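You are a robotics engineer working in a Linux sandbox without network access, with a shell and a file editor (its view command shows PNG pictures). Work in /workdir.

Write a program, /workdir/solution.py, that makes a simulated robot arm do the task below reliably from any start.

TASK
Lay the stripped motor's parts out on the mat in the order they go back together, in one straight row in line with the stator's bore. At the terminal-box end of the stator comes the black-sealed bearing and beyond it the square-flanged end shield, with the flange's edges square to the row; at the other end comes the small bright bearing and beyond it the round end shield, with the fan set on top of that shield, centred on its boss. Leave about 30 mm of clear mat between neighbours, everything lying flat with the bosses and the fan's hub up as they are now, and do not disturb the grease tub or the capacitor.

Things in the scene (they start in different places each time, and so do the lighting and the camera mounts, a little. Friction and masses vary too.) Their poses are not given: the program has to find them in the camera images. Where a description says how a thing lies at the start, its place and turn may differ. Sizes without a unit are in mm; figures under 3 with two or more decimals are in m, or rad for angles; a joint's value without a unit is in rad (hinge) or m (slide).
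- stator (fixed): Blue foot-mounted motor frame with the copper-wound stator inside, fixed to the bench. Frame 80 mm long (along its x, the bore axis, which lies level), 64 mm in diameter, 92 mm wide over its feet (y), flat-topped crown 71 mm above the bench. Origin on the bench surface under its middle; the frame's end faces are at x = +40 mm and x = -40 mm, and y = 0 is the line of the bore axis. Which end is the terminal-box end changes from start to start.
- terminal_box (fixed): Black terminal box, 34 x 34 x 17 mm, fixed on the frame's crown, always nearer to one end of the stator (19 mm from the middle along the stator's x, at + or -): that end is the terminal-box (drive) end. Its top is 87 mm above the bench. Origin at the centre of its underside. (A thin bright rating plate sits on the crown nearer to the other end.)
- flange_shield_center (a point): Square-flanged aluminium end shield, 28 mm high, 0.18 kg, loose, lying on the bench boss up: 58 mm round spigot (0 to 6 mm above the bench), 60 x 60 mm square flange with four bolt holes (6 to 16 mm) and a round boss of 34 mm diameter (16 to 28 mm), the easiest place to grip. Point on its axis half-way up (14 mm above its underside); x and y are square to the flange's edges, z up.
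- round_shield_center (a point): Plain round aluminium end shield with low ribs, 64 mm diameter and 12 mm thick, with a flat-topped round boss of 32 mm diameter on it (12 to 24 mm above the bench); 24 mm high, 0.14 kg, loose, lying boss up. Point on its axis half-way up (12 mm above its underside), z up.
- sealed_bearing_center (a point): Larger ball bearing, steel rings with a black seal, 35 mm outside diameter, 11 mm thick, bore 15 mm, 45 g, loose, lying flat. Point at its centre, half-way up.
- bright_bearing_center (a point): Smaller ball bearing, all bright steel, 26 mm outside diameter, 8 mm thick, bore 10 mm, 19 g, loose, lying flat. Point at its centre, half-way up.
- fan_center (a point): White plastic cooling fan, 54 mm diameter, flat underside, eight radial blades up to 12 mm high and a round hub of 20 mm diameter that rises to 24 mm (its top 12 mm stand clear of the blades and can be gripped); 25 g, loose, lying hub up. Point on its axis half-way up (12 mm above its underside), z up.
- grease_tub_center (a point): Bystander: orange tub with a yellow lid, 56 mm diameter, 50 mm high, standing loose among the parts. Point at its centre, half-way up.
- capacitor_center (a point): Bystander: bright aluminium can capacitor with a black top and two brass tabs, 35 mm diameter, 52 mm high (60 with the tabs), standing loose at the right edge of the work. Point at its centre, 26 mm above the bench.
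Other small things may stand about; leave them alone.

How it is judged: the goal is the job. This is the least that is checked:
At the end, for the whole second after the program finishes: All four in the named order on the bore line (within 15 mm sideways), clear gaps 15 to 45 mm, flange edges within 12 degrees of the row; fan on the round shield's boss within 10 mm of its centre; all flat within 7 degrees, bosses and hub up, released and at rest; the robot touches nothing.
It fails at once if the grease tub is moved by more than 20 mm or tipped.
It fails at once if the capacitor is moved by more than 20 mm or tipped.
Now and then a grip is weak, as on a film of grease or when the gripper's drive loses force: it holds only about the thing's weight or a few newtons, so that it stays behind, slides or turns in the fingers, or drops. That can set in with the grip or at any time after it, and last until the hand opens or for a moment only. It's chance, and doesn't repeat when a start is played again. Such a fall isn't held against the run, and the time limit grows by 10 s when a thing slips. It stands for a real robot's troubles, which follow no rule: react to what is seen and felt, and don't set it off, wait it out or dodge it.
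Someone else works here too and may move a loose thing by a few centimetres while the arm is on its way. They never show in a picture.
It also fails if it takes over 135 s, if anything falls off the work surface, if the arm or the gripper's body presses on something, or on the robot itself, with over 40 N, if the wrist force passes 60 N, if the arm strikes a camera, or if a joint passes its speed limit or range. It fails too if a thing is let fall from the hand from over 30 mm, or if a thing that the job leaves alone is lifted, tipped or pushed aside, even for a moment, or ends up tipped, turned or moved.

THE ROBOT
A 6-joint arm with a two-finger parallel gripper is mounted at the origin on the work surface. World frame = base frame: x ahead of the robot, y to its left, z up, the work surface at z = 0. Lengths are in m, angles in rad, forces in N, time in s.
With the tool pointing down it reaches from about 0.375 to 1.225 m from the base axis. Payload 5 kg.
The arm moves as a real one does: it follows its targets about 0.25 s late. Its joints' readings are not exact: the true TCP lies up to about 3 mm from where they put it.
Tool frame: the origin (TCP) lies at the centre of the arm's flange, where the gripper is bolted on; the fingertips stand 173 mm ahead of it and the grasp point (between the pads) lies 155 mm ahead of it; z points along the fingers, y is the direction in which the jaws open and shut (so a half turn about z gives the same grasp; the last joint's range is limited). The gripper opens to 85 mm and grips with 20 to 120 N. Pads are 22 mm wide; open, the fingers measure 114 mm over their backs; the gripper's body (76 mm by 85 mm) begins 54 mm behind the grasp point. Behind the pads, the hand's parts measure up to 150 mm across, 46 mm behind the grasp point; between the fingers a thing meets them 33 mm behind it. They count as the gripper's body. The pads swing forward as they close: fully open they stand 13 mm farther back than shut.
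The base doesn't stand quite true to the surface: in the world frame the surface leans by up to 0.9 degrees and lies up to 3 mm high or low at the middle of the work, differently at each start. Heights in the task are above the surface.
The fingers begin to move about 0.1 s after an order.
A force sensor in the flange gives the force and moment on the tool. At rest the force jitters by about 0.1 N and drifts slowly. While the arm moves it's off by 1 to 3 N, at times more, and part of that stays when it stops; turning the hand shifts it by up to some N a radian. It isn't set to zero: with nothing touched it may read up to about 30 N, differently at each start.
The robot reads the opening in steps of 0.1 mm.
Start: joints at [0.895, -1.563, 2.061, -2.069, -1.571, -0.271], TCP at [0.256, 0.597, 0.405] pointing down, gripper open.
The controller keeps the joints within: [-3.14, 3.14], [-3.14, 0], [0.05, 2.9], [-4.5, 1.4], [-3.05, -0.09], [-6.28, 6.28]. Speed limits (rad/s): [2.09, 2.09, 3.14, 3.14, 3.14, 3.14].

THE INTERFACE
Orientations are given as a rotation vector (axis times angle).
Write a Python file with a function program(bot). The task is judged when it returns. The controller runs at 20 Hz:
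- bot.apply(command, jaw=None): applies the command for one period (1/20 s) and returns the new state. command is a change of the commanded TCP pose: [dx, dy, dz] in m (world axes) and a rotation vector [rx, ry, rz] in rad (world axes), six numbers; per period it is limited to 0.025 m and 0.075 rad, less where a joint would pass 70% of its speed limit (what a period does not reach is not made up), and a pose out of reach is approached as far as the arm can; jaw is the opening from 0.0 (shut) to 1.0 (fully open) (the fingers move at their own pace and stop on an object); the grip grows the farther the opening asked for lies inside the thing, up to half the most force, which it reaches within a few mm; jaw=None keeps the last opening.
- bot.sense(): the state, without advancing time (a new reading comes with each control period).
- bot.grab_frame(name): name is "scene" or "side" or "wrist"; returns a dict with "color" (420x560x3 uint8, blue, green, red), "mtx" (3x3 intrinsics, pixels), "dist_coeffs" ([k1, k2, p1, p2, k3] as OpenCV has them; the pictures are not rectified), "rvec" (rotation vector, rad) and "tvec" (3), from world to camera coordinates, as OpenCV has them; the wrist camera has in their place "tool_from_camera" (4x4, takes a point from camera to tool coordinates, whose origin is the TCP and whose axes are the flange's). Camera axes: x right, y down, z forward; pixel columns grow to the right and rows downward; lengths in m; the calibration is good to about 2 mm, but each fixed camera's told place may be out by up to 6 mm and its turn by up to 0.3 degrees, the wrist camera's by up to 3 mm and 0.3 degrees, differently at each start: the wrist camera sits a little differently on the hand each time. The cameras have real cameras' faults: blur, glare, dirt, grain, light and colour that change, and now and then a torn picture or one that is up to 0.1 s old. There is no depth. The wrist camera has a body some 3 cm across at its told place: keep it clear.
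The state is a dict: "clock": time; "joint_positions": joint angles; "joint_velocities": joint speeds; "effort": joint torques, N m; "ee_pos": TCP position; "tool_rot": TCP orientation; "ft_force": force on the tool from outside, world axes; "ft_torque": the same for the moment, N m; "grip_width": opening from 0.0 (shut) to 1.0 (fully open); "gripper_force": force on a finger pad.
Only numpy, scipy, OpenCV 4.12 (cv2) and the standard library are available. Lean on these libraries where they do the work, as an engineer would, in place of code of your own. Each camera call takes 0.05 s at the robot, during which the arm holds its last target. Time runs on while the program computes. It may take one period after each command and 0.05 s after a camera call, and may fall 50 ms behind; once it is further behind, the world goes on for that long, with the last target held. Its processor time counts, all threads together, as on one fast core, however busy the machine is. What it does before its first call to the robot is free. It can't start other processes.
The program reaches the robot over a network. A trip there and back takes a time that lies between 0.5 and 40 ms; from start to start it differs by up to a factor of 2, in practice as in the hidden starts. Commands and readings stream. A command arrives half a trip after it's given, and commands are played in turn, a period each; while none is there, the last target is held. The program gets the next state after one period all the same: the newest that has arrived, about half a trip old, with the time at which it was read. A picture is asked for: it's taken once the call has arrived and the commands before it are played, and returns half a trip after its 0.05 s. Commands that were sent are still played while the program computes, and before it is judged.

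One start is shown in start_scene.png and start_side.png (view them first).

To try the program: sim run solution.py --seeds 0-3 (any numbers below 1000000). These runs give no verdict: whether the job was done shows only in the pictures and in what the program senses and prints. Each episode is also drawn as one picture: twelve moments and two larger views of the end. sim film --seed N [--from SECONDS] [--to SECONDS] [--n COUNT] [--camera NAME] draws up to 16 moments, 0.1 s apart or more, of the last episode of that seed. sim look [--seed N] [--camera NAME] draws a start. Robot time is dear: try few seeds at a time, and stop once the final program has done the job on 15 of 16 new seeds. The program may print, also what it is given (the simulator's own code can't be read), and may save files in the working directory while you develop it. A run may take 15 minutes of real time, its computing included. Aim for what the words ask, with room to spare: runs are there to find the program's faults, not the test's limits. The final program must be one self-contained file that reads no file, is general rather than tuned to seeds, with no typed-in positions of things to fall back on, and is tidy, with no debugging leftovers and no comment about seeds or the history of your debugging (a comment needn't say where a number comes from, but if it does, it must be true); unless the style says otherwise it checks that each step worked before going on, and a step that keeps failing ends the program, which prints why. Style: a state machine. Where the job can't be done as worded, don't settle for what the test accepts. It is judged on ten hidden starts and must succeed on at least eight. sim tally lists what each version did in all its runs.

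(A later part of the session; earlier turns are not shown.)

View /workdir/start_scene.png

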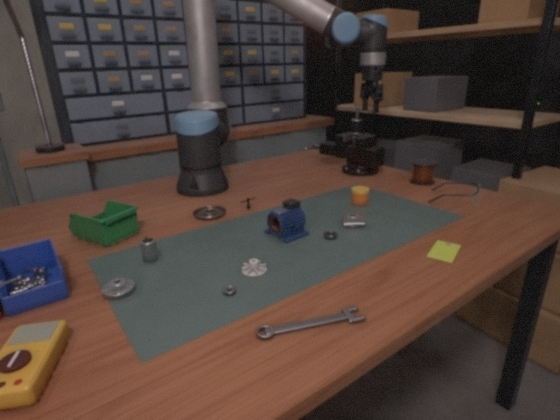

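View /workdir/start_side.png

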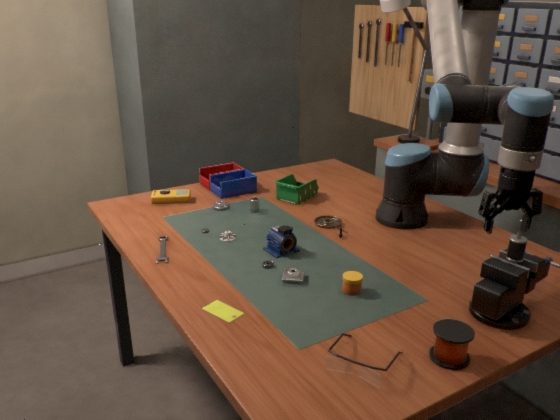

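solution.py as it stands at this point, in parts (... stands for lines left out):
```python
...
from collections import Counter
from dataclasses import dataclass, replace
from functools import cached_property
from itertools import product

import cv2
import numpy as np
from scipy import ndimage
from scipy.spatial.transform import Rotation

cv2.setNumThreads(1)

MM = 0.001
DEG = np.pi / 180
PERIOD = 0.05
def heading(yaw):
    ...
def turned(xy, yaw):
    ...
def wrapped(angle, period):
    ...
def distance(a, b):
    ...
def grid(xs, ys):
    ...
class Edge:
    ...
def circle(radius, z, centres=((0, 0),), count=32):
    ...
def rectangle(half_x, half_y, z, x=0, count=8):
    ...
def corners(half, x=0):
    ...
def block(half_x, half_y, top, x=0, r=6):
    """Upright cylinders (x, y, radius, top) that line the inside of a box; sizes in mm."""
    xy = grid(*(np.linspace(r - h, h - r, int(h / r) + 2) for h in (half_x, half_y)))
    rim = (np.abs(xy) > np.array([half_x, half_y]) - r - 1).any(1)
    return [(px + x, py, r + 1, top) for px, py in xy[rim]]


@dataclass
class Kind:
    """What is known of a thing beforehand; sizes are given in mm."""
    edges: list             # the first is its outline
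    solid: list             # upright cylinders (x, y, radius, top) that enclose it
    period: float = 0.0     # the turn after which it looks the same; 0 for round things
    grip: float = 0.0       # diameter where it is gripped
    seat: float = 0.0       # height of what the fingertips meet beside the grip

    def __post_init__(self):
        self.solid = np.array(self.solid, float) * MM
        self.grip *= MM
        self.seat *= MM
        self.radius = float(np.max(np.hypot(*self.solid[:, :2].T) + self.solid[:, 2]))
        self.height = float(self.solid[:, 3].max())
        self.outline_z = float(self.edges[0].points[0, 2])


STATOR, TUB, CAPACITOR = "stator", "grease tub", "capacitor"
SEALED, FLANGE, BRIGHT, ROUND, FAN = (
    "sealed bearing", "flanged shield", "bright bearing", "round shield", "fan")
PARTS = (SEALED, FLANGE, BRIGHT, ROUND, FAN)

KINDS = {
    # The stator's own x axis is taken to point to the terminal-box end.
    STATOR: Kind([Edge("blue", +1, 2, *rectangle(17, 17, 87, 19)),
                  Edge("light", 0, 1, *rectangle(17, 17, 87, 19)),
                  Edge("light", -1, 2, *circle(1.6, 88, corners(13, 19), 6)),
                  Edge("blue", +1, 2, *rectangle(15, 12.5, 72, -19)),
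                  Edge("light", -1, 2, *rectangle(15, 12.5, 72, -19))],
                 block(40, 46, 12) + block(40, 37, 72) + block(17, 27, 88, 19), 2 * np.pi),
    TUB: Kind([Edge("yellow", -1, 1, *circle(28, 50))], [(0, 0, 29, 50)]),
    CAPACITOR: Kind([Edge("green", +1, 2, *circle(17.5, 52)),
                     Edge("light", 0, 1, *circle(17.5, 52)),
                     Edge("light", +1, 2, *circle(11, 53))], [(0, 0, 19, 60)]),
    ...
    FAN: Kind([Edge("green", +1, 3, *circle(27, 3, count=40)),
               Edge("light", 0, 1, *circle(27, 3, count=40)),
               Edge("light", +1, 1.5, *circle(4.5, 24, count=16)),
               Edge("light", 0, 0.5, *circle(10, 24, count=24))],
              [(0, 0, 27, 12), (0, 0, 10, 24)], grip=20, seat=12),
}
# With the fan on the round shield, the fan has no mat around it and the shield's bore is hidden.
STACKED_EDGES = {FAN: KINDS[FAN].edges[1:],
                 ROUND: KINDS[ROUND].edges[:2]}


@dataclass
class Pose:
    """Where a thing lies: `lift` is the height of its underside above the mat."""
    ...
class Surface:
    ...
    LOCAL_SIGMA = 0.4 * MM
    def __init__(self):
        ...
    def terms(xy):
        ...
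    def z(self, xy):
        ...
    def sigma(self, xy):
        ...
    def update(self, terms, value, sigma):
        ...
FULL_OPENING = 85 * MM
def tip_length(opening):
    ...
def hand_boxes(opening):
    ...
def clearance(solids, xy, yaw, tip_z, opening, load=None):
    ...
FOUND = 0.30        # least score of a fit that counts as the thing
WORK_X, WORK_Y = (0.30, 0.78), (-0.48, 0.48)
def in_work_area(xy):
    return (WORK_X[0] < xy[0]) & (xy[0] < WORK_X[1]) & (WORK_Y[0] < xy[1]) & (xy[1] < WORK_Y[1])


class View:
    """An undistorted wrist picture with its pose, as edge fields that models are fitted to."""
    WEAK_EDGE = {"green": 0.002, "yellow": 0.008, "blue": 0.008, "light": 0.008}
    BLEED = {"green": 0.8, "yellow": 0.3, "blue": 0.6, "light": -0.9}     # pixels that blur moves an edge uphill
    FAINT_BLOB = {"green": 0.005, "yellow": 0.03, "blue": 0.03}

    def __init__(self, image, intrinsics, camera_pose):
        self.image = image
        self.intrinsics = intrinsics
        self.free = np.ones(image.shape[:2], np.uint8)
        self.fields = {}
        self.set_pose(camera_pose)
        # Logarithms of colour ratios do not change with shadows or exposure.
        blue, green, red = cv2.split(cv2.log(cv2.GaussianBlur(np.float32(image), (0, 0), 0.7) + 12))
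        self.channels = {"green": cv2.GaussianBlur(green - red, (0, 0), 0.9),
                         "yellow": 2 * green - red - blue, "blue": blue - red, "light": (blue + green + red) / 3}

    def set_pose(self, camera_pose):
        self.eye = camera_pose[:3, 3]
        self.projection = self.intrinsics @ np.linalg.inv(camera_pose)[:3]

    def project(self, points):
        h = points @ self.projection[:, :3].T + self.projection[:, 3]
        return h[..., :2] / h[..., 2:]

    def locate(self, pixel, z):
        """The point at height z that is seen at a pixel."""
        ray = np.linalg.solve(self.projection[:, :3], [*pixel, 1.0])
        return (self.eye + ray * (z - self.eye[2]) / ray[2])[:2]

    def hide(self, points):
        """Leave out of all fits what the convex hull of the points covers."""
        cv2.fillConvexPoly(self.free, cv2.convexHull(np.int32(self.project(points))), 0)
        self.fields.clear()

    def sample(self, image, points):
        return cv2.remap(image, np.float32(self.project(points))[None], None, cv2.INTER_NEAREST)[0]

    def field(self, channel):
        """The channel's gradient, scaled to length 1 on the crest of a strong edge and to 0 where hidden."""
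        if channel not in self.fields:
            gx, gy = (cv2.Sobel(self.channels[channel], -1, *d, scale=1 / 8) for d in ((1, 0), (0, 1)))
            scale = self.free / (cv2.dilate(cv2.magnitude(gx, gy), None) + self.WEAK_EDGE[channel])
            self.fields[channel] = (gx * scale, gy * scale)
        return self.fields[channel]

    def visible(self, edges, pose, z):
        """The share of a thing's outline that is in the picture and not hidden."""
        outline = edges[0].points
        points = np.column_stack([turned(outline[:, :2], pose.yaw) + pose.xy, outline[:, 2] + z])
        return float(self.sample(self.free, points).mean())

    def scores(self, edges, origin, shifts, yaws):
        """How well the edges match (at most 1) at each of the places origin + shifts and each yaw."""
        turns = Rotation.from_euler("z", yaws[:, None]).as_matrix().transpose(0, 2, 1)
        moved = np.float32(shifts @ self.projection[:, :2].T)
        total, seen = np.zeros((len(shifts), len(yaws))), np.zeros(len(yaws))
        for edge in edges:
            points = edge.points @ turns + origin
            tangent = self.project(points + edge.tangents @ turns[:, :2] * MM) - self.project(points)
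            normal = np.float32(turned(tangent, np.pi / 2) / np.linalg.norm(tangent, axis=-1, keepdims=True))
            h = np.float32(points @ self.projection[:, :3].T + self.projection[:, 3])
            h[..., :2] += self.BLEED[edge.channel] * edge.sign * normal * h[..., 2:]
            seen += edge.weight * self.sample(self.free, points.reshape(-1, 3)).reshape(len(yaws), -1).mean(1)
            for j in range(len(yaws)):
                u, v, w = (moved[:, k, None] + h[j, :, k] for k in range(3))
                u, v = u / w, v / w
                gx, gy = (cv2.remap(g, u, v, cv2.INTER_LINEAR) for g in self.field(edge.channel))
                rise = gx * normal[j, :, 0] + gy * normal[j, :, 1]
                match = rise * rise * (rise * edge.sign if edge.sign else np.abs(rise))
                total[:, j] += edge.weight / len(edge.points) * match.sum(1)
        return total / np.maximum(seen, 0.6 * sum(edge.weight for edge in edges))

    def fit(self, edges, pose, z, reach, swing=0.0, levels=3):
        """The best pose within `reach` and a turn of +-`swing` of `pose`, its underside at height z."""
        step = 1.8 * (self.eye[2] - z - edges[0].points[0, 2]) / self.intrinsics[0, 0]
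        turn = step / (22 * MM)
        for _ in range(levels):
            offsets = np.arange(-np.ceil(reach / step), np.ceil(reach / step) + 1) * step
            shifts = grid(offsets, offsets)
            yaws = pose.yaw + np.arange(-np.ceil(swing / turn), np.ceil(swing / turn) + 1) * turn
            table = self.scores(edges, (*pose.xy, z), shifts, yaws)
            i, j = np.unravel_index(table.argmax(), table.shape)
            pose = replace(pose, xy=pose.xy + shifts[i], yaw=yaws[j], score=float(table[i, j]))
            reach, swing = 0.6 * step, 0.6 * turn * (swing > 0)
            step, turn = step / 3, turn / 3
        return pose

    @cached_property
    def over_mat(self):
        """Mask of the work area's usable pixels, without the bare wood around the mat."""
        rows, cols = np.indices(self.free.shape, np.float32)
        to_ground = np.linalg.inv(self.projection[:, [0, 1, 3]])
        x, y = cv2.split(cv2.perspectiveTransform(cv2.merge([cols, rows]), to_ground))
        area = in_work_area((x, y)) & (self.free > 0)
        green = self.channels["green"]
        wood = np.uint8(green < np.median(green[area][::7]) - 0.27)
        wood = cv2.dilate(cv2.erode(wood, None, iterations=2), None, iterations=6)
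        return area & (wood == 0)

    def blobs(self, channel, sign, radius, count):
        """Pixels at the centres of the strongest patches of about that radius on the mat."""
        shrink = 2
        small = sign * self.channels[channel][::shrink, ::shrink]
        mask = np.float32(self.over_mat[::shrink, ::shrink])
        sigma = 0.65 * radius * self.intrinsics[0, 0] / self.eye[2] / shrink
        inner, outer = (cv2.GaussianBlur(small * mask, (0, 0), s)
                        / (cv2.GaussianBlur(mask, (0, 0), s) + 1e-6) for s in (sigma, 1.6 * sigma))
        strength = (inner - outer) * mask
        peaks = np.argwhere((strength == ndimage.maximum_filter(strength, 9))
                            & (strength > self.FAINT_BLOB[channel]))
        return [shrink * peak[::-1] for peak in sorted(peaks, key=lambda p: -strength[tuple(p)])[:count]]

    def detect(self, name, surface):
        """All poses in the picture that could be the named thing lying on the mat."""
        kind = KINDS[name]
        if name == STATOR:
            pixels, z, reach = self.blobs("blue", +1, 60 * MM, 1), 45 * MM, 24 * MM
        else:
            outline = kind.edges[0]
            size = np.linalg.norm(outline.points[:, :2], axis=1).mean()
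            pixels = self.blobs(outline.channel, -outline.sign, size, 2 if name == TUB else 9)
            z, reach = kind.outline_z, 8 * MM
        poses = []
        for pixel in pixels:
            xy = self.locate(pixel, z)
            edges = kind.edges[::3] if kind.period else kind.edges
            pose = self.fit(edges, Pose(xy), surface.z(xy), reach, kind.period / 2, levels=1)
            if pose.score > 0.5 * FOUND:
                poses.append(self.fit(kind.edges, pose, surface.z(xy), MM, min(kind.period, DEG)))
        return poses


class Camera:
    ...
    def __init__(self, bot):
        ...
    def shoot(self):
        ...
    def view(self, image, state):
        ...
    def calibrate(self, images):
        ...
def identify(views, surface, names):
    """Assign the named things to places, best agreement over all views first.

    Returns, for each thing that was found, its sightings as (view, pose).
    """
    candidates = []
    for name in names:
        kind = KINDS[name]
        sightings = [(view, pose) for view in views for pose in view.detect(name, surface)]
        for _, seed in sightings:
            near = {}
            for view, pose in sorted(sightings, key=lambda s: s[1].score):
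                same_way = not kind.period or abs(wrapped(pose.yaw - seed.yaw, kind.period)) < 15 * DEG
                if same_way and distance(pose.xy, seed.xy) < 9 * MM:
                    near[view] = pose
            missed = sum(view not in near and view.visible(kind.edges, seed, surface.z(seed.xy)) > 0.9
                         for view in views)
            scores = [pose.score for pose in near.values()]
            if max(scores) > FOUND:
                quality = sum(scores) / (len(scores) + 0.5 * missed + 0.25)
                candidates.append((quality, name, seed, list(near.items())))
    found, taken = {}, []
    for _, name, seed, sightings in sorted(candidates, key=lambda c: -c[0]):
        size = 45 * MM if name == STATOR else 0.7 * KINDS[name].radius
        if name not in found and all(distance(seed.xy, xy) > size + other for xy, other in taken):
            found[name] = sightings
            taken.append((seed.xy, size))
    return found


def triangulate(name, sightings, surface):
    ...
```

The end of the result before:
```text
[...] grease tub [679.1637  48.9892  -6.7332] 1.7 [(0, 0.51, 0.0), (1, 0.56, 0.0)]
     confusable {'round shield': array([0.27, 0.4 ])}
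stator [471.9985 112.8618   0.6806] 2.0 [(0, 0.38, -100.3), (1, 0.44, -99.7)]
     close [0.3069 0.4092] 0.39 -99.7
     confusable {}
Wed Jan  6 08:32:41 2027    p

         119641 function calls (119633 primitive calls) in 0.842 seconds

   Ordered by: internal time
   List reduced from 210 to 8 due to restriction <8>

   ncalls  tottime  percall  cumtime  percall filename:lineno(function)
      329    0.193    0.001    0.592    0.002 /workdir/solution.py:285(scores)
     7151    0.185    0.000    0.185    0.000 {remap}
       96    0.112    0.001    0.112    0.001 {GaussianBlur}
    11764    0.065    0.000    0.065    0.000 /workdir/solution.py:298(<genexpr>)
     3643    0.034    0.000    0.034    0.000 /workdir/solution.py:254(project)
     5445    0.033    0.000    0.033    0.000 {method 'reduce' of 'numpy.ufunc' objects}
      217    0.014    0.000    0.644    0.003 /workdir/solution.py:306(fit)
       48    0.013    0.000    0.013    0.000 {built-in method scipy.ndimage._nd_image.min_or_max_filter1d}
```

```bash
cd /workdir; python3 - <<'E'
s=open('solution.py').read()
s=s.replace('''TUB: Kind([Edge("yellow", -1, 1, *circle(28, 50))], [(0, 0, 29, 50)]),''','''TUB: Kind([Edge("yellow", -1, 1, *circle(28.5, 46))], [(0, 0, 32, 50)]),''').replace("[(0, 0, 19, 60)]","[(0, 0, 22, 60)]")
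a=s.index("    @cached_property");b=s.index("        sigma = 0.65")
s=s[:a]+'''    @cached_property
    def over_work(self):
        """Mask of the usable pixels that show the work area."""
        rows, cols = np.indices(self.free.shape, np.float32)
        to_ground = np.linalg.inv(self.projection[:, [0, 1, 3]])
        x, y = cv2.split(cv2.perspectiveTransform(cv2.merge([cols, rows]), to_ground))
        return in_work_area((x, y)) & (self.free > 0)

    @cached_property
    def over_mat(self):
        """The same without the bare wood around the mat."""
        green = self.channels["green"]
        wood = np.uint8(green < np.median(green[self.over_work][::7]) - 0.27)
        wood = cv2.dilate(cv2.erode(wood, None, iterations=2), None, iterations=6)
        return self.over_work & (wood == 0)

    def bare_radius(self, spots):
        """How far the mat is seen to be bare around each of the spots (n, 2)."""
        green = self.channels["green"]
        plain = np.abs(green - cv2.blur(green, (15, 15))) < 0.04
        pixels = cv2.distanceTransform(np.uint8(np.pad((plain & self.over_mat)[1:-1, 1:-1], 1)), cv2.DIST_L2, 3)
        return self.sample(pixels, np.c_[spots, np.zeros(len(spots))]) * self.eye[2] / self.intrinsics[0, 0]

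    def blobs(self, channel, sign, radius, count):
        """Pixels at the centres of the strongest patches of about that radius in the work area."""
        shrink = 2
        small = sign * self.channels[channel][::shrink, ::shrink]
        mask = np.float32((self.over_work if channel == "yellow" else self.over_mat)[::shrink, ::shrink])
'''+s[b:]
s=s.replace('''STACKED_EDGES = {FAN: KINDS[FAN].edges[1:],''','''STACKED_EDGES = {FAN: [replace(edge, weight=1) for edge in KINDS[FAN].edges[1:]],''')
s=s.replace("if max(scores) > FOUND:","if max(scores) > (0.6 * FOUND if name == TUB else FOUND):")
s=s.replace("if pose.score > 0.5 * FOUND:","if pose.score > 0.4 * FOUND:")
s+='''

# ------------------------------------------------------------------- the arm

MIN_REACH = 0.385
MAX_YAW = 165 * DEG


class Arm:
    """Moves the tool, always pointing down; a pose is (x, y, z, yaw) of the flange."""
    LEAD = 0.09             # s of velocity fed forward against the arm's lag
    TURN_RATE = 1.3
    CREEP = 3 * MM          # per s; the contact is so stiff that a touch must be this slow
    TOUCH_FORCE = 2.0
    BUMP_FORCE = 10.0

    def __init__(self, bot):
        self.bot = bot
        self.state = bot.sense()
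        self.target = self.pose()
        self.jaw = 1.0

    def pose(self, near_yaw=0.0):
        x_axis = Rotation.from_rotvec(self.state["tool_rot"]).as_matrix()[:, 0]
        yaw = near_yaw + wrapped(np.arctan2(x_axis[1], x_axis[0]) - near_yaw, 2 * np.pi)
        return np.append(self.state["ee_pos"], yaw)

    @property
    def opening(self):
        return self.state["grip_width"] * FULL_OPENING

    def step(self, target=None):
        """One control period."""
        change = np.zeros(4) if target is None else target - self.target
        change = change / max(1.0, np.linalg.norm(change[:3]) / 0.0249, abs(change[3]) / 0.0749)
        self.state = self.bot.apply([*change[:3], 0.0, 0.0, change[3]], self.jaw)
        self.target = self.target + change

    def follow(self, path, speed=0.42, accel=1.8, alarm=None):
        """Run smoothly along poses (n, 4). Stops and returns False if `alarm()` comes true."""
        legs = np.diff(path, axis=0)
        lengths = np.hypot(np.linalg.norm(legs[:, :3], axis=1), legs[:, 3] * speed / self.TURN_RATE)
        along = np.append(0.0, np.cumsum(lengths + 1e-9))
        steps = int(max(1.5 * along[-1] / speed, np.sqrt(6 * along[-1] / accel), 0.2) / PERIOD) + 1
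        t = np.arange(1, steps + 1) / steps
        poses = make_interp_spline(along, path, k=1)(np.append(0.0, t * t * (3 - 2 * t)) * along[-1])
        poses = np.vstack([poses, poses[-1]])
        for pose in poses[1:] + np.diff(poses, axis=0) * self.LEAD / PERIOD:
            self.step(pose)
            if alarm and alarm():
                return False
        return True

    def move(self, goal, **how):
        return self.follow(np.array([self.target, goal]), **how)

    def move_to_height(self, z, **how):
        return self.move([*self.target[:2], z, self.target[3]], **how)

    def settle(self, within=0.5 * MM, alarm=None):
        """Wait for the arm to arrive, making up what the controller's speed limits have cut off."""
        goal = self.target
        for _ in range(3):
            for _ in range(20):
                error = self.pose(goal[3]) - goal
                if np.linalg.norm(error * (1, 1, 1, 0.2)) < within:
                    return True
                self.step()
                if alarm and alarm():
                    return False
            self.target = self.pose(goal[3])
            self.move(goal)
        raise GiveUp(f"the arm does not reach {np.round(goal, 3)}")

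    def set_opening(self, opening, wait=True):
        self.jaw = opening / FULL_OPENING
        widths = []
        while wait and len(widths) < 30 and (len(widths) < 5 or abs(widths[-1] - widths[-3]) > 0.15 * MM):
            self.step()
            widths.append(self.opening)

    def touch_down(self, goal, margin):
        """Go down to `margin` above the pose where contact is due, then creep on until it is felt.

        Returns the flange's height at contact, or None after a bump or if nothing was met.
        """
        rest = self.state["ft_force"][2]

        def bumped():
            return self.state["ft_force"][2] - rest > self.BUMP_FORCE

        if not (self.move(goal + (0, 0, margin, 0), speed=0.15, accel=0.8, alarm=bumped)
                and self.settle(0.9 * MM, alarm=bumped)):
            self.step(self.pose(goal[3]) + (0, 0, 10 * MM, 0))
            return None
        forces = [self.state["ft_force"][2]]
        while self.target[2] > goal[2] - margin - 5 * MM:
            self.step(self.target - (0, 0, self.CREEP * PERIOD, 0))
            forces.append(self.state["ft_force"][2])
            if forces[-1] - np.median(forces[-12:-1]) > self.TOUCH_FORCE:
                contact = self.state["ee_pos"][2]
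                for above in (3 * MM, 0.3 * MM):      # a jerk upward stops the arm sooner
                    self.step(np.array([*goal[:2], contact + above, goal[3]]))
                return contact
        return None


# ------------------------------------------------------------------- the job

GAP = 30 * MM
TRAVEL_Z = 0.28             # flange height at which the empty hand clears everything
CARRY_LIFT = 38 * MM        # parts travel low, so that one that slips does not fall far
HIGH_LIFT = 100 * MM
LEAST_ROOM, GOOD_ROOM = 5 * MM, 15 * MM
STAND_OFF = 50 * MM         # the held fan stops this far short, to let the camera see the shield
MAX_SETBACKS = 4
LATE = 110.0                # s after which small errors are no longer worth another try
SURVEY_POSES = [np.array([0.565, y, 0.53, 0.0]) for y in (0.32, 0.16, 0.0, -0.16, -0.32)]
SECOND_SURVEY_POSES = [np.array([0.5, y, 0.5, 0.4]) for y in (-0.36, -0.12, 0.12, 0.36)]


class GiveUp(Exception):
    """The job cannot go on; the message says why."""


@dataclass
class Transfer:
    """A planned pick and place."""
    name: str
    goal: Pose
    opening: float
    pick_yaw: float
    place_yaw: float
    cost: float
    parking: bool = False


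class Job:
    """The state machine. Each state is a method that returns the next one.

    survey -> find_row -> choose -> approach -> grip -> carry -> set_down -> check -> choose ...
    `choose` leads to `inspect` and the end once all is in place; `search` looks for a lost part.
    """

    def __init__(self, bot):
        self.arm = Arm(bot)
        self.camera = Camera(bot)
        self.surface = Surface()
        self.poses = {}
        self.survey_views = []
        self.transfer = None
        self.hang = 0.0             # from the flange down to the held part's underside
        self.in_hand = None         # the held part's pose in the hand just after gripping
        self.lost = None
        self.failed_yaws = {name: [] for name in PARTS}
        self.setbacks = Counter()

    def run(self):
        state = self.survey
        try:
            while state:
                state = state()
            print("Done: the parts are laid out.")
        except GiveUp as reason:
            print(f"Stopped: {reason}.")

    def setback(self, name, what):
        print(f"{self.arm.state['clock']:.1f} s: {name}: {what}")
        self.setbacks[name, what] += 1
        if self.setbacks[name, what] >= MAX_SETBACKS:
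            raise GiveUp(f"{name}: {what}, {MAX_SETBACKS} times")

    # ---- states

    def survey(self):
        """Find every thing, and the mat's plane, from above."""
        shots = []
        for stations in (SURVEY_POSES, SECOND_SURVEY_POSES):
            for station in stations:
                self.arm.move(station)
                self.arm.settle()
                shots.append(self.camera.shoot())
            if not self.survey_views and not self.camera.calibrate([image for image, _ in shots]):
                print("The fingertips are not clear in the picture; using the camera's told place.")
            self.survey_views = [self.camera.view(*shot) for shot in shots]
            found = identify(self.survey_views, self.surface, KINDS)
            if len(found) == len(KINDS):
                break
        else:
            raise GiveUp("cannot find the " + ", ".join(name for name in KINDS if name not in found))
        points = {name: triangulate(name, found[name], self.surface) for name in found}
        for name, (point, sigma) in points.items():
            self.poses[name] = replace(found[name][-1][1], xy=point[:2])
            if name != TUB:     # its lid has no sharp rim
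                self.surface.update(Surface.terms(point), point[2], np.hypot(sigma, 0.7 * MM))
        self.surface.cov += np.diag([2 * MM, 0.004, 0.004]) ** 2        # errors that all the views share
        return self.find_row

    def find_row(self):
        """Measure the stator from close by: the row is laid out from it."""
        for yaw in (90 * DEG, 0.0, -90 * DEG):
            stator = self.poses[STATOR]
            view = self.look_at(stator.xy, 0.32, yaw, back=45 * MM)
            fitted = view.fit(KINDS[STATOR].edges, stator, self.surface.z(stator.xy), 6 * MM, 4 * DEG, levels=4)
            if fitted.score > FOUND:
                self.poses[STATOR] = fitted
                return self.choose
        raise GiveUp("the stator cannot be measured from close by")

    def choose(self):
        """Pick the next transfer: a part to its place, or else a part out of the way."""
        todo = [name for name in PARTS if not self.in_place(name)]
        if not todo:
            return self.inspect
        if ROUND in todo and self.poses[FAN].lift:
            options = [self.plan_parking(FAN)]
        else:
            due = [name for name in todo if name != FAN or ROUND not in todo]
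            options = [self.plan(name, self.goal(name)) for name in due]
            if not any(options):
                blockers = [other for other in todo if any(
                    self.plan(name, self.goal(name), without=[other]) for name in due if name != other)]
                options = [self.plan_parking(name) for name in blockers or filter(self.near_row, todo)]
        if not any(options):
            raise GiveUp("there is no room to move the " + ", ".join(todo))
        self.transfer = min(filter(None, options), key=lambda transfer: transfer.cost)
        return self.approach

    def approach(self):
        """Bring the open fingers to just above the part and see that it is still there."""
        name, opening, yaw = self.transfer.name, self.transfer.opening, self.transfer.pick_yaw
        before = self.poses[name]
        ground = self.surface.z(before.xy)
        self.rise()
        self.arm.set_opening(opening, wait=False)
        self.arm.move([*before.xy, ground + TRAVEL_Z, yaw])
        self.arm.settle(4 * MM)
        self.arm.move_to_height(ground + before.lift + 40 * MM + tip_length(opening))
        if not self.refresh(self.look(), name):
            self.failed_yaws[name].append(yaw)
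            return self.lose(name, "not seen under the hand")
        pose = self.poses[name]
        room = self.room(name, pose.xy, yaw, pose.lift, opening)[0]
        if distance(pose.xy, before.xy) > 6 * MM or room < LEAST_ROOM / 2:
            self.setback(name, "it or a neighbour is not where it was")
            return self.choose
        return self.grip

    def grip(self):
        """Feel for the seat beside the part, close just above it, and check the hold."""
        name, opening = self.transfer.name, self.transfer.opening
        kind, pose = KINDS[name], self.poses[name]
        standing = pose.lift + kind.seat + tip_length(opening)
        contact = self.touch(pose.xy, self.transfer.pick_yaw, standing, self.may_lean(name))
        if contact is None:
            return self.let_go(name, "the fingers did not come down beside it")
        height = contact + tip_length(kind.grip) - tip_length(opening) + 1 * MM
        self.hang = height - (contact - standing + pose.lift)
        self.arm.move_to_height(height)
        self.arm.settle(0.7 * MM)
        self.arm.set_opening(0.0)
        if not self.holding() or self.arm.state["gripper_force"] < 15:
            return self.let_go(name, "no firm grip")
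        self.in_hand = self.see_in_hand(self.look(), 6 * DEG)
        return self.carry

    def carry(self):
        """Lift the part and take it to just above its goal, minding the grip all the way."""
        name, goal, yaw = self.transfer.name, self.transfer.goal, self.transfer.place_yaw
        end = goal.xy - (STAND_OFF * heading(yaw) if goal.lift else 0)
        path = self.route(name, end, yaw)
        gently = dict(speed=0.3, accel=1.0, alarm=lambda: not self.holding())
        low = self.surface.z(end) + self.hang + CARRY_LIFT
        arrived = (self.arm.move(path[0], **gently) and self.arm.settle(4 * MM, gently["alarm"])
                   and self.arm.follow(path, **gently)
                   and (path[-1, 2] - low < MM or self.arm.settle(3 * MM, gently["alarm"])
                        and self.arm.move_to_height(low, **gently))
                   and self.arm.settle(alarm=gently["alarm"]))
        return self.set_down if arrived else self.let_go(name, "slipped from the hand")

    def set_down(self):
        """See how the part sits in the hand and that its place is free, then lower it until it touches."""
        name, parking = self.transfer.name, self.transfer.parking
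        view = self.look()
        in_hand = self.see_in_hand(view, KINDS[name].period / 2)
        if not self.holding():
            return self.let_go(name, "slipped from the hand")
        self.hide_load(view)
        shield_seen = self.refresh(view, ROUND if self.transfer.goal.lift else None, held=name)
        goal = self.transfer.goal if parking else self.goal(name)
        base_ready = not goal.lift or (shield_seen and self.in_place(ROUND))
        transfer = self.plan(name, goal, held=True) if base_ready else None
        if not transfer:
            self.setback(name, "its place is not ready")
            self.transfer = self.plan_parking(name, held=True)
            if not self.transfer:
                raise GiveUp(f"there is no room to put the {name} down")
            return self.carry

        # A part that has slid or tipped in the fingers hangs lower and will touch early.
        clear = min(in_hand.score, self.in_hand.score) > FOUND
        sag = min(3 * distance(in_hand.xy, self.in_hand.xy), 12 * MM) if clear else 10 * MM
        offset = in_hand.xy if clear and sag < 3 * MM else self.in_hand.xy
        yaw = transfer.place_yaw
        xy = goal.xy - turned(offset, yaw)
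        if distance(xy, self.arm.target[:2]) > 6 * MM or abs(yaw - self.arm.target[3]) > 5 * DEG:
            self.arm.move([*xy, self.arm.target[2], yaw], speed=0.3, accel=1.0)
            self.arm.settle(3 * MM)
        contact = self.touch(xy, yaw, goal.lift + self.hang, sag if sag > 1.5 * MM else 0.0)
        self.poses[name] = replace(goal, yaw=yaw + in_hand.yaw)
        if not self.holding():
            return self.let_go(name, "slipped from the hand")
        if contact is None:
            self.setback(name, "did not touch down where it should")
            self.transfer = self.plan_parking(name, held=True) or self.transfer
            return self.carry
        self.arm.set_opening(KINDS[name].grip + 12 * MM)
        return self.check

    def check(self):
        """Back off and see where the part has come to lie."""
        name = self.transfer.name
        self.rise()
        if not self.refresh(self.look(), name):
            return self.lose(name, "not seen where it was put")
        if self.transfer.parking:
            self.setback(name, "put aside")
        elif not self.in_place(name):
            self.setback(name, "lies off its place")
        return self.choose

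    def search(self):
        """Look for the lost part: around where it was last seen, then over the whole mat."""
        name = self.lost
        self.arm.set_opening(FULL_OPENING, wait=False)
        last, yaw = self.poses[name].xy, self.arm.target[3]
        other_yaw = yaw - np.copysign(np.pi / 2, yaw)
        stations = [(last, 0.38, yaw, 25 * MM), (last, 0.42, other_yaw, 60 * MM),
                    *((pose[:2], pose[2], pose[3]) for pose in SURVEY_POSES)]
        for station in stations:
            if self.refresh(self.look_at(*station), name, anywhere=True):
                return self.choose
        raise GiveUp(f"the {name} cannot be found lying the right way up")

    def inspect(self):
        """Look over the whole row; anything that has been shifted goes back on the list."""
        view = self.look_at(self.poses[STATOR].xy, 0.45, 0.0, back=40 * MM)
        for name in PARTS:
            before = self.poses[name]
            if not self.relocate(view, name):
                if not self.refresh(self.look_at(before.xy, 0.32, 0.0, back=40 * MM), name):
                    return self.lose(name, "not seen in the row")
            elif self.about_the_same(name, before):
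                self.poses[name] = before
        if all(self.in_place(name) for name in PARTS):
            return None
        self.setback("row", "something has been shifted")
        return self.choose

    # ---- ways out of a failed step

    def lose(self, name, what):
        self.setback(name, what)
        self.lost = name
        return self.search

    def let_go(self, name, what):
        """Open and back off after a failed grip."""
        here = self.arm.pose(self.arm.target[3])
        self.poses[name] = replace(self.poses[name], xy=here[:2], lift=0.0)
        self.arm.move([*here[:2], max(here[2], self.arm.target[2]), here[3]])
        self.arm.set_opening(KINDS[name].grip + 12 * MM)
        self.rise()
        return self.lose(name, what)

    # ---- moving and feeling

    def rise(self):
        height = self.surface.z(self.arm.target) + TRAVEL_Z
        if self.arm.target[2] < height - 10 * MM:
            self.arm.move_to_height(height)

    def holding(self):
        return abs(self.arm.opening - KINDS[self.transfer.name].grip) < 3 * MM

    def touch(self, xy, yaw, standing, early):
        """Touch down where the flange will stand `standing` above the mat, or up to `early` more."""
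        due, sigma = self.surface.z(xy) + standing, self.surface.sigma(xy)
        contact = self.arm.touch_down(np.array([*xy, due, yaw]), 3 * sigma + 0.8 * MM + early)
        if contact is not None and not early and abs(contact - due) < 4 * sigma:
            self.surface.update(Surface.terms(xy), contact - standing, 0.6 * MM)
        return contact

    # ---- looking

    def look(self):
        self.arm.settle()
        return self.camera.view(*self.camera.shoot())

    def look_at(self, xy, z, yaw, back=0.0):
        """Look from height z, the flange standing `back` short of xy so that the camera is more nearly over it."""
        station = xy - back * heading(yaw)
        station *= max(1.0, MIN_REACH / np.linalg.norm(station))
        self.rise()
        self.arm.move([*station, z, yaw])
        return self.look()

    def edges(self, name):
        return STACKED_EDGES[name] if self.poses[FAN].lift and name in STACKED_EDGES else KINDS[name].edges

    def base(self, pose):
        return self.surface.z(pose.xy) + pose.lift

    def about_the_same(self, name, before):
        pose = self.poses[name]
        return distance(pose.xy, before.xy) < 3.5 * MM and abs(pose.yaw - before.yaw) < 4 * DEG

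    def relocate(self, view, name, anywhere=False):
        """Fit a part where it was or else near by. Returns whether it was seen."""
        kind, before = KINDS[name], self.poses[name]
        pose = view.fit(self.edges(name), before, self.base(before), 5 * MM, min(kind.period, 5 * DEG))
        if pose.score < 1.4 * FOUND:
            others = [(p.xy, 0.8 * KINDS[other].radius) for other, p in self.poses.items()
                      if other != name and not p.lift]
            options = [p for p in view.detect(name, self.surface)
                       if (anywhere or distance(p.xy, before.xy) < 90 * MM)
                       and all(distance(p.xy, xy) > radius for xy, radius in others)]
            pose = max([pose, *options], key=lambda p: p.score)
        if pose.score < FOUND and name == FAN and (anywhere or before.lift):
            on_shield = self.goal(FAN)
            pose = view.fit(STACKED_EDGES[FAN], on_shield, self.base(on_shield), 14 * MM)
        if pose.score > FOUND:
            self.poses[name] = pose
        return pose.score > FOUND

    def refresh(self, view, focus, held=None, anywhere=False):
        """Measure the part in focus anew and note any other that has been moved. Returns whether it was seen."""
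        seen = focus is not None and self.relocate(view, focus, anywhere)
        for name in PARTS:
            before = self.poses[name]
            if name not in (focus, held) and view.visible(KINDS[name].edges, before, self.base(before)) > 0.9:
                if self.relocate(view, name) and self.about_the_same(name, before):
                    self.poses[name] = before
        return seen

    def see_in_hand(self, view, swing):
        """The held part's pose relative to the hand; its pose in the world is brought up to date too."""
        name = self.transfer.name
        here = self.arm.pose(self.arm.target[3])
        first = self.in_hand is None or here[2] - self.hang < self.base(self.poses[name]) + 10 * MM
        yaw = self.poses[name].yaw if first else here[3] + self.in_hand.yaw
        pose = Pose(here[:2], yaw)
        fitted = view.fit(KINDS[name].edges, pose, here[2] - self.hang, 5 * MM, min(KINDS[name].period, swing))
        pose = fitted if fitted.score > FOUND else pose
        self.poses[name] = pose
        return replace(pose, xy=turned(pose.xy - here[:2], -here[3]), yaw=pose.yaw - here[3])

    def hide_load(self, view):
        x, y, z = self.arm.state["ee_pos"]
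        rings = [circle(r / MM + 2, height / MM)[0] for _, _, r, top in KINDS[self.transfer.name].solid
                 for height in (0.0, top)]
        view.hide(np.vstack(rings) + (x, y, z - self.hang))

    # ---- planning

    def goal(self, name):
        """Where a part belongs."""
        if name == FAN:
            return Pose(self.poses[ROUND].xy, lift=KINDS[ROUND].height)
        stator = self.poses[STATOR]
        for side, row in ((+1, ((SEALED, 35 * MM), (FLANGE, 60 * MM))), (-1, ((BRIGHT, 26 * MM), (ROUND, 64 * MM)))):
            edge = 40 * MM
            for part, size in row:
                edge += GAP + size
                if part == name:
                    return Pose(stator.xy + side * (edge - size / 2) * heading(stator.yaw), stator.yaw)

    def in_place(self, name):
        pose, goal, period = self.poses[name], self.goal(name), KINDS[name].period
        slack = 1.5 if self.arm.state["clock"] > LATE else 1.0
        return (pose.lift == goal.lift and distance(pose.xy, goal.xy) < 4.5 * MM * slack
                and (not period or abs(wrapped(pose.yaw - goal.yaw, period)) < 5 * DEG * slack))

    def row_distance(self, xy):
        """Distance from the stretch of the bore line that the row takes up."""
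        local = turned(xy - self.poses[STATOR].xy, -self.poses[STATOR].yaw)
        half_length = distance(self.goal(FLANGE).xy, self.poses[STATOR].xy)
        return np.hypot(np.maximum(np.abs(local[..., 0]) - half_length, 0), local[..., 1])

    def near_row(self, name):
        return self.row_distance(self.poses[name].xy) < KINDS[name].radius + 60 * MM

    def may_lean(self, name):
        """How much higher than usual a part may lie because it overlaps another."""
        pose = self.poses[name]
        return max((KINDS[other].height for other in PARTS if other != name and not pose.lift
                    and distance(pose.xy, self.poses[other].xy) < KINDS[name].radius + KINDS[other].radius - 13 * MM),
                   default=0.0)

    def solids(self, without):
        """All things but the named ones, as upright cylinders (x, y, radius, top)."""
        return np.vstack([np.c_[turned(KINDS[name].solid[:, :2], pose.yaw) + pose.xy,
                                KINDS[name].solid[:, 2:] + (0, pose.lift)]
                          for name, pose in self.poses.items() if name not in without])

    def room(self, name, xy, yaw, lift, opening, loaded=False, without=()):
        """Room around the hand at the named part, whose underside is `lift` above the mat."""
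        kind = KINDS[name]
        xy = np.broadcast_to(xy, (np.size(yaw), 2))
        solids = self.solids([name, *without])
        near = np.all((solids[:, :2] > xy.min(0) - 0.14) & (solids[:, :2] < xy.max(0) + 0.14), axis=1)
        room = clearance(solids[near], xy, yaw, lift + kind.seat, opening, (kind.radius, lift) if loaded else None)
        return np.where(np.linalg.norm(xy, axis=1) > MIN_REACH - 10 * MM, room, -np.inf)

    def plan(self, name, goal, held=False, without=()):
        """The transfer with the best yaws of the hand, or None if there is no room for one."""
        kind, pose, now = KINDS[name], self.poses[name], self.arm.target
        if kind.period:
            turns = wrapped(goal.yaw - pose.yaw, kind.period) + np.array([-1, 0, 1]) * kind.period
        else:
            turns = np.arange(-90, 91, 15) * DEG
        starts = [now[3]] if held else np.arange(-MAX_YAW, MAX_YAW + DEG, 7.5 * DEG)
        pick, turn, spare = np.array(list(product(starts, turns, (20 * MM, 12 * MM)))).T
        place = pick + turn

        room = self.room(name, goal.xy, place, goal.lift, kind.grip + 12 * MM, True,
                         [*without, ROUND] if goal.lift else without)
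        if goal.lift and not held:
            waiting = goal.xy - STAND_OFF * heading(place).T
            room = np.minimum(room, self.room(name, waiting, place, CARRY_LIFT, kind.grip, True, without))
        if not held:
            for width in np.unique(spare):
                these = spare == width
                room[these] = np.minimum(room[these], self.room(name, pose.xy, pick[these], pose.lift,
                                                                kind.grip + width, without=without))
        cost = (np.abs(pick - now[3]) + 1.3 * np.abs(turn) + 0.1 * np.abs(place) + 1.5 * (spare < 15 * MM)
                + 200 * np.maximum(GOOD_ROOM - room, 0)
                + 3 * distance(pose.xy, now[:2]) + sum(3.0 * (np.abs(pick - yaw) < 50 * DEG)
                                                        for yaw in self.failed_yaws[name]))
        cost[(room < (LEAST_ROOM / 2 if held else LEAST_ROOM)) | (np.abs(place) > MAX_YAW + 15 * DEG)] = np.inf
        best = cost.argmin()
        if np.isinf(cost[best]):
            return None
        return Transfer(name, goal, kind.grip + spare[best], pick[best], place[best], cost[best])

    def plan_parking(self, name, held=False):
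        """A transfer to the handiest patch of bare mat that is clear of the row, or None."""
        pose, radius = self.poses[name], KINDS[name].radius
        spots = grid(np.arange(*WORK_X, 10 * MM), np.arange(*WORK_Y, 10 * MM))
        solids = self.solids([name])
        spots = spots[(self.row_distance(spots) > radius + 65 * MM)
                      & (np.linalg.norm(spots, axis=1) > MIN_REACH + 20 * MM)]
        spots = spots[(cdist(spots, solids[:, :2]) - solids[:, 2]).min(1) > radius + 30 * MM]
        spots = spots[np.max([view.bare_radius(spots) for view in self.survey_views], axis=0) > radius]
        detour = cdist(spots, [pose.xy, self.goal(name).xy]).sum(1)
        for spot in spots[np.argsort(detour)[:40:4]]:
            transfer = self.plan(name, Pose(spot, pose.yaw), held)
            if transfer:
                return replace(transfer, parking=True)
        return None

    def route(self, name, end, yaw):
        """Poses (n, 4) that take the held part to `end`: low around the tall things, or else over them."""
        start, kind = self.arm.target, KINDS[name]
        t = np.linspace(0, 1, 25)[:, None]
        yaws = start[3] + (yaw - start[3]) * t[:, 0]
        straight = start[:2] + (end - start[:2]) * t
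        bends = [(0, 0)] + [size * heading(a) for size in (0.08, 0.2) for a in np.arange(8) * np.pi / 4]
        curves = np.array([straight + 3 * t * (1 - t) * ((1 - t) * a + t * b) for a, b in product(bends, bends)])

        # Passing over another part is allowed but counts as a detour.
        parts = self.solids([name, STATOR, TUB, CAPACITOR])
        over = (cdist(curves.reshape(-1, 2), parts[:, :2]) < parts[:, 2] + kind.radius).any(1).reshape(len(curves), -1)
        legs = np.linalg.norm(np.diff(curves, axis=1), axis=2)
        cost = (legs * (1 + 2 * over[:, 1:])).sum(1)
        usable = in_work_area(curves.T).all(0) & (np.linalg.norm(curves, axis=2).min(1) > MIN_REACH - 10 * MM)

        curve, lift = straight, HIGH_LIFT
        for i in np.flatnonzero(usable)[np.argsort(cost[usable])]:
            room = self.room(name, curves[i], yaws, CARRY_LIFT, kind.grip, loaded=True)
            from_ends = cdist(curves[i], curves[i, [0, -1]]).min(1)
            wanted = np.minimum(min(room[0], room[-1], GOOD_ROOM) - MM + 0.2 * from_ends, 1.5 * GOOD_ROOM)
            if (room > np.maximum(wanted, LEAST_ROOM / 2)).all():
                curve, lift = curves[i], CARRY_LIFT
                break
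        return np.c_[curve, [self.surface.z(xy) + self.hang + lift for xy in curve], yaws]


def program(bot):
    Job(bot).run()
'''
s=s.replace("from scipy.spatial.transform","from scipy.interpolate import make_interp_spline\nfrom scipy.spatial.distance import cdist\nfrom scipy.spatial.transform")
open('solution.py','w').write(s)
E
cat > hook.py <<'E'

# ---- development recorder
import pickle as _pk, os as _os, time as _tm, traceback as _tb
_L=dict(steps=[],shots=[],ev=[])
class _Rec:
    def __init__(s,b): s.b=b
    def sense(s): return s.b.sense()
    def grab_frame(s,n): return s.b.grab_frame(n)
    def apply(s,c,j=None):
        st=s.b.apply(c,j);_L['steps'].append((np.array(c),j,st));return st
def _f(a): return np.round(np.asarray(a)*1e3,1).tolist()
def program(bot):
    job=Job(_Rec(bot));T=lambda:round(bot.sense()['clock'],1);told=job.camera.mount.copy()
    def ev(*a): _L['ev'].append(' '.join(map(str,(T(),*a))))
    def wrap(o,n,post=None,pre=None):
        f=getattr(o,n)
        def g(*a,**k):
            p=pre(*a,**k) if pre else None
            r=f(*a,**k)
            if post: post(r,p,*a,**k)
            return r
        setattr(o,n,g)
    for n in 'survey find_row choose approach grip carry set_down check search inspect'.split():
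        wrap(job,n,pre=lambda n=n:ev('==',n,*( (job.transfer.name,'park'*job.transfer.parking,round(job.transfer.pick_yaw/DEG),round(job.transfer.place_yaw/DEG),_f(job.transfer.opening)) if n=='approach' else ())))
    wrap(job,'find_row',post=lambda r,p:[ev('   ',n,_f(q.xy),round(q.yaw/DEG,1),round(q.score,2)) for n,q in job.poses.items()]+[ev('plane',_f(job.surface.plane),'mount',_f((job.camera.mount-told)[:3,3]))])
    wrap(job.camera,'shoot',post=lambda r,p:(_L['shots'].append((r[0],r[1],job.camera.mount.copy(),job.surface.plane.copy(),{k:dict(v.__dict__) for k,v in job.poses.items()},job.hang)),ev('   shot',len(_L['shots'])-1)))
    wrap(job,'touch',pre=lambda xy,yaw,st,e:(job.surface.z(xy)+st,job.surface.sigma(xy),len(_L['steps'])),post=lambda r,p,xy,yaw,st,e:ev('   TOUCH',job.transfer.name,_f(xy),'err',None if r is None else _f(r-p[0]),'sig',_f(p[1]),'early',_f(e)))
    wrap(job,'relocate',pre=lambda v,n,*a:job.poses[n],post=lambda r,p,v,n,*a:ev('      see',n,r,_f(job.poses[n].xy-p.xy),round((job.poses[n].yaw-p.yaw)/DEG,1),round(job.poses[n].score,2)))
    wrap(job,'see_in_hand',post=lambda r,p,*a:ev('   INHAND',job.transfer.name,_f(r.xy),round(r.yaw/DEG,1),round(r.score,2),'w',_f(job.arm.opening),'F',round(job.arm.state['gripper_force'],1)))
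    wrap(job,'route',post=lambda r,p,*a:ev('   route len',_f(np.linalg.norm(np.diff(r[:,:2],axis=0),axis=1).sum()),'direct',_f(distance(r[0,:2],r[-1,:2])),'lift',_f(r[0,2]-job.hang)))
    try: job.run()
    except Exception: _tb.print_exc();print(_tb.format_exc())
    try:
        print('final',{n.split()[0]:_f(turned(job.poses[n].xy-job.goal(n).xy,-job.poses[STATOR].yaw)) for n in PARTS},'flange',round(wrapped(job.poses[FLANGE].yaw-job.poses[STATOR].yaw,np.pi/2)/DEG,1))
    except Exception: pass
    fn=f'data/r{_tm.time_ns()//10**6%10**8}';_L['K']=job.camera.intrinsics;_L['poses']={k:dict(v.__dict__) for k,v in job.poses.items()}
    _pk.dump(_L,open(fn+'.pkl','wb'));open(fn+'.txt','w').write('\n'.join(_L['ev'])+'\n');print('log',fn)
E
cat > dev.sh <<'E'
cat solution.py hook.py > dev.py; sim run dev.py --seeds $1
E
python3 t1.py | grep -A2 tub; sh dev.sh 0; cat data/r*.txt
```

```text
grease tub [ 601.4913 -174.931    -7.6528] 2.7 [(1, 0.31, 0.0), (2, 0.39, 0.0)]
     close [-0.7612  0.3806] 0.29 0.0
     close [-1.1411 -3.4234] 0.32 0.0
--
grease tub [682.5431 208.0862   2.3027] 1.7 [(0, 0.49, 0.0), (1, 0.55, 0.0)]
     confusable {'round shield': array([0.4 , 0.26])}
bright bearing [575.7448 -86.9511  -3.5407] 1.3 [(0, 0.26, 0.0), (2, 0.59, 0.0), (1, 0.66, 0.0)]
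--
grease tub [678.2336  48.2449  -4.9761] 0.9 [(2, 0.45, 0.0), (0, 0.55, 0.0), (1, 0.57, 0.0)]
     confusable {'round shield': array([0.17, 0.27, 0.4 ])}
stator [471.9985 112.8618   0.6806] 2.0 [(0, 0.38, -100.3), (1, 0.44, -99.7)]
seed 0: ran (55.83 s, 1.15 s of it while the program computed)
  peaks (forces smoothed over 0.04 s; joint_speed as a share of its limit): {'wrist_N': 10.43, 'joint_speed': 0.35}
  printed:
    34.3 s: fan: no firm grip
    41.0 s: fan: no firm grip
    47.8 s: fan: no firm grip
    54.5 s: fan: no firm grip
    Stopped: fan: no firm grip, 4 times.
    final {'sealed': [-161.2, -99.5], 'flanged': [-47.9, 97.5], 'bright': [-157.9, -92.7], 'round': [0.7, -0.4], 'fan': [339.6, -38.2]} flange 31.1
    log data/r24716633
seed 0 drawn, picture: /workdir/pics/film_7_0.png
1 run
0.1 == survey
2.7    shot 0
4.0    shot 1
5.3    shot 2
6.6    shot 3
7.9    shot 4
8.9 == find_row
11.7    shot 5
11.7     capacitor [437.8, -398.7] 0.0 0.63
11.7     round shield [493.4, -263.3] 0.0 0.64
11.7     flanged shield [682.9, -49.2] 19.9 0.62
11.7     stator [609.9, 84.6] -101.2 0.44
11.7     fan [538.4, -87.9] 0.0 0.52
11.7     sealed bearing [526.6, 176.2] 0.0 0.6
11.7     grease tub [602.1, -175.6] 0.0 0.45
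11.7     bright bearing [565.7, 338.9] 0.0 0.62
11.7 plane [0.4, 2.2, 7.2] mount [3.7, -0.5, 1.0]
11.7 == choose
11.8 == approach round shield  90 90 52.0
14.1    shot 6
14.2       see round shield True [-1.5, 1.4] 0.0 0.61
14.2 == grip
17.8    TOUCH round shield [491.9, -261.9] err 0.6 sig 2.5 early 0.0
18.7    shot 7
18.7    INHAND round shield [0.2, -0.0] -90.0 0.55 w 29.1 F 58.6
18.7 == carry
18.7    route len 600.3 direct 523.1 lift 36.9
22.6 == set_down
22.8    shot 8
22.8    INHAND round shield [0.5, -0.0] -90.0 0.49 w 29.0 F 59.3
22.8       see bright bearing True [-1.3, 1.3] 0.0 0.59
26.4    TOUCH round shield [640.5, 239.2] err 0.7 sig 2.5 early 0.0
26.8 == check
27.9    shot 9
27.9       see round shield True [-0.5, -0.6] 0.0 0.63
27.9       see bright bearing True [-1.3, 0.8] 0.0 0.55
27.9 == choose
27.9 == approach fan  90 90 40.0
30.3    shot 10
30.3       see fan True [-1.4, 1.2] 0.0 0.45
30.3 == grip
32.2    TOUCH fan [537.0, -86.7] err -0.1 sig 0.6 early 0.0
34.3 == search
35.4    shot 11
35.4       see fan True [-1.1, -0.5] 0.0 0.54
35.4       see flanged shield True [-2.8, 0.7] 0.0 0.58
35.4 == choose
35.4 == approach fan  90 90 40.0
37.1    shot 12
37.1       see fan True [0.8, 0.7] 0.0 0.44
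37.1 == grip
39.0    TOUCH fan [536.9, -86.6] err -0.1 sig 0.5 early 0.0
41.0 == search
42.2    shot 13
42.2       see fan True [-1.1, -0.7] 0.0 0.53
42.2       see flanged shield True [-2.8, 0.7] 0.0 0.58
42.2 == choose
42.2 == approach fan  90 90 40.0
43.9    shot 14
43.9       see fan True [0.8, 0.7] 0.0 0.44
43.9 == grip
45.7    TOUCH fan [536.8, -86.8] err -0.0 sig 0.5 early 0.0
47.8 == search
48.9    shot 15
48.9       see fan True [-1.1, -0.5] 0.0 0.54
48.9       see flanged shield True [-2.8, 0.7] 0.0 0.59
48.9 == choose
48.9 == approach fan  90 90 40.0
50.7    shot 16
50.7       see fan True [0.8, 0.7] 0.0 0.43
50.7 == grip
52.5    TOUCH fan [536.7, -86.7] err -0.1 sig 0.5 early 0.0
```

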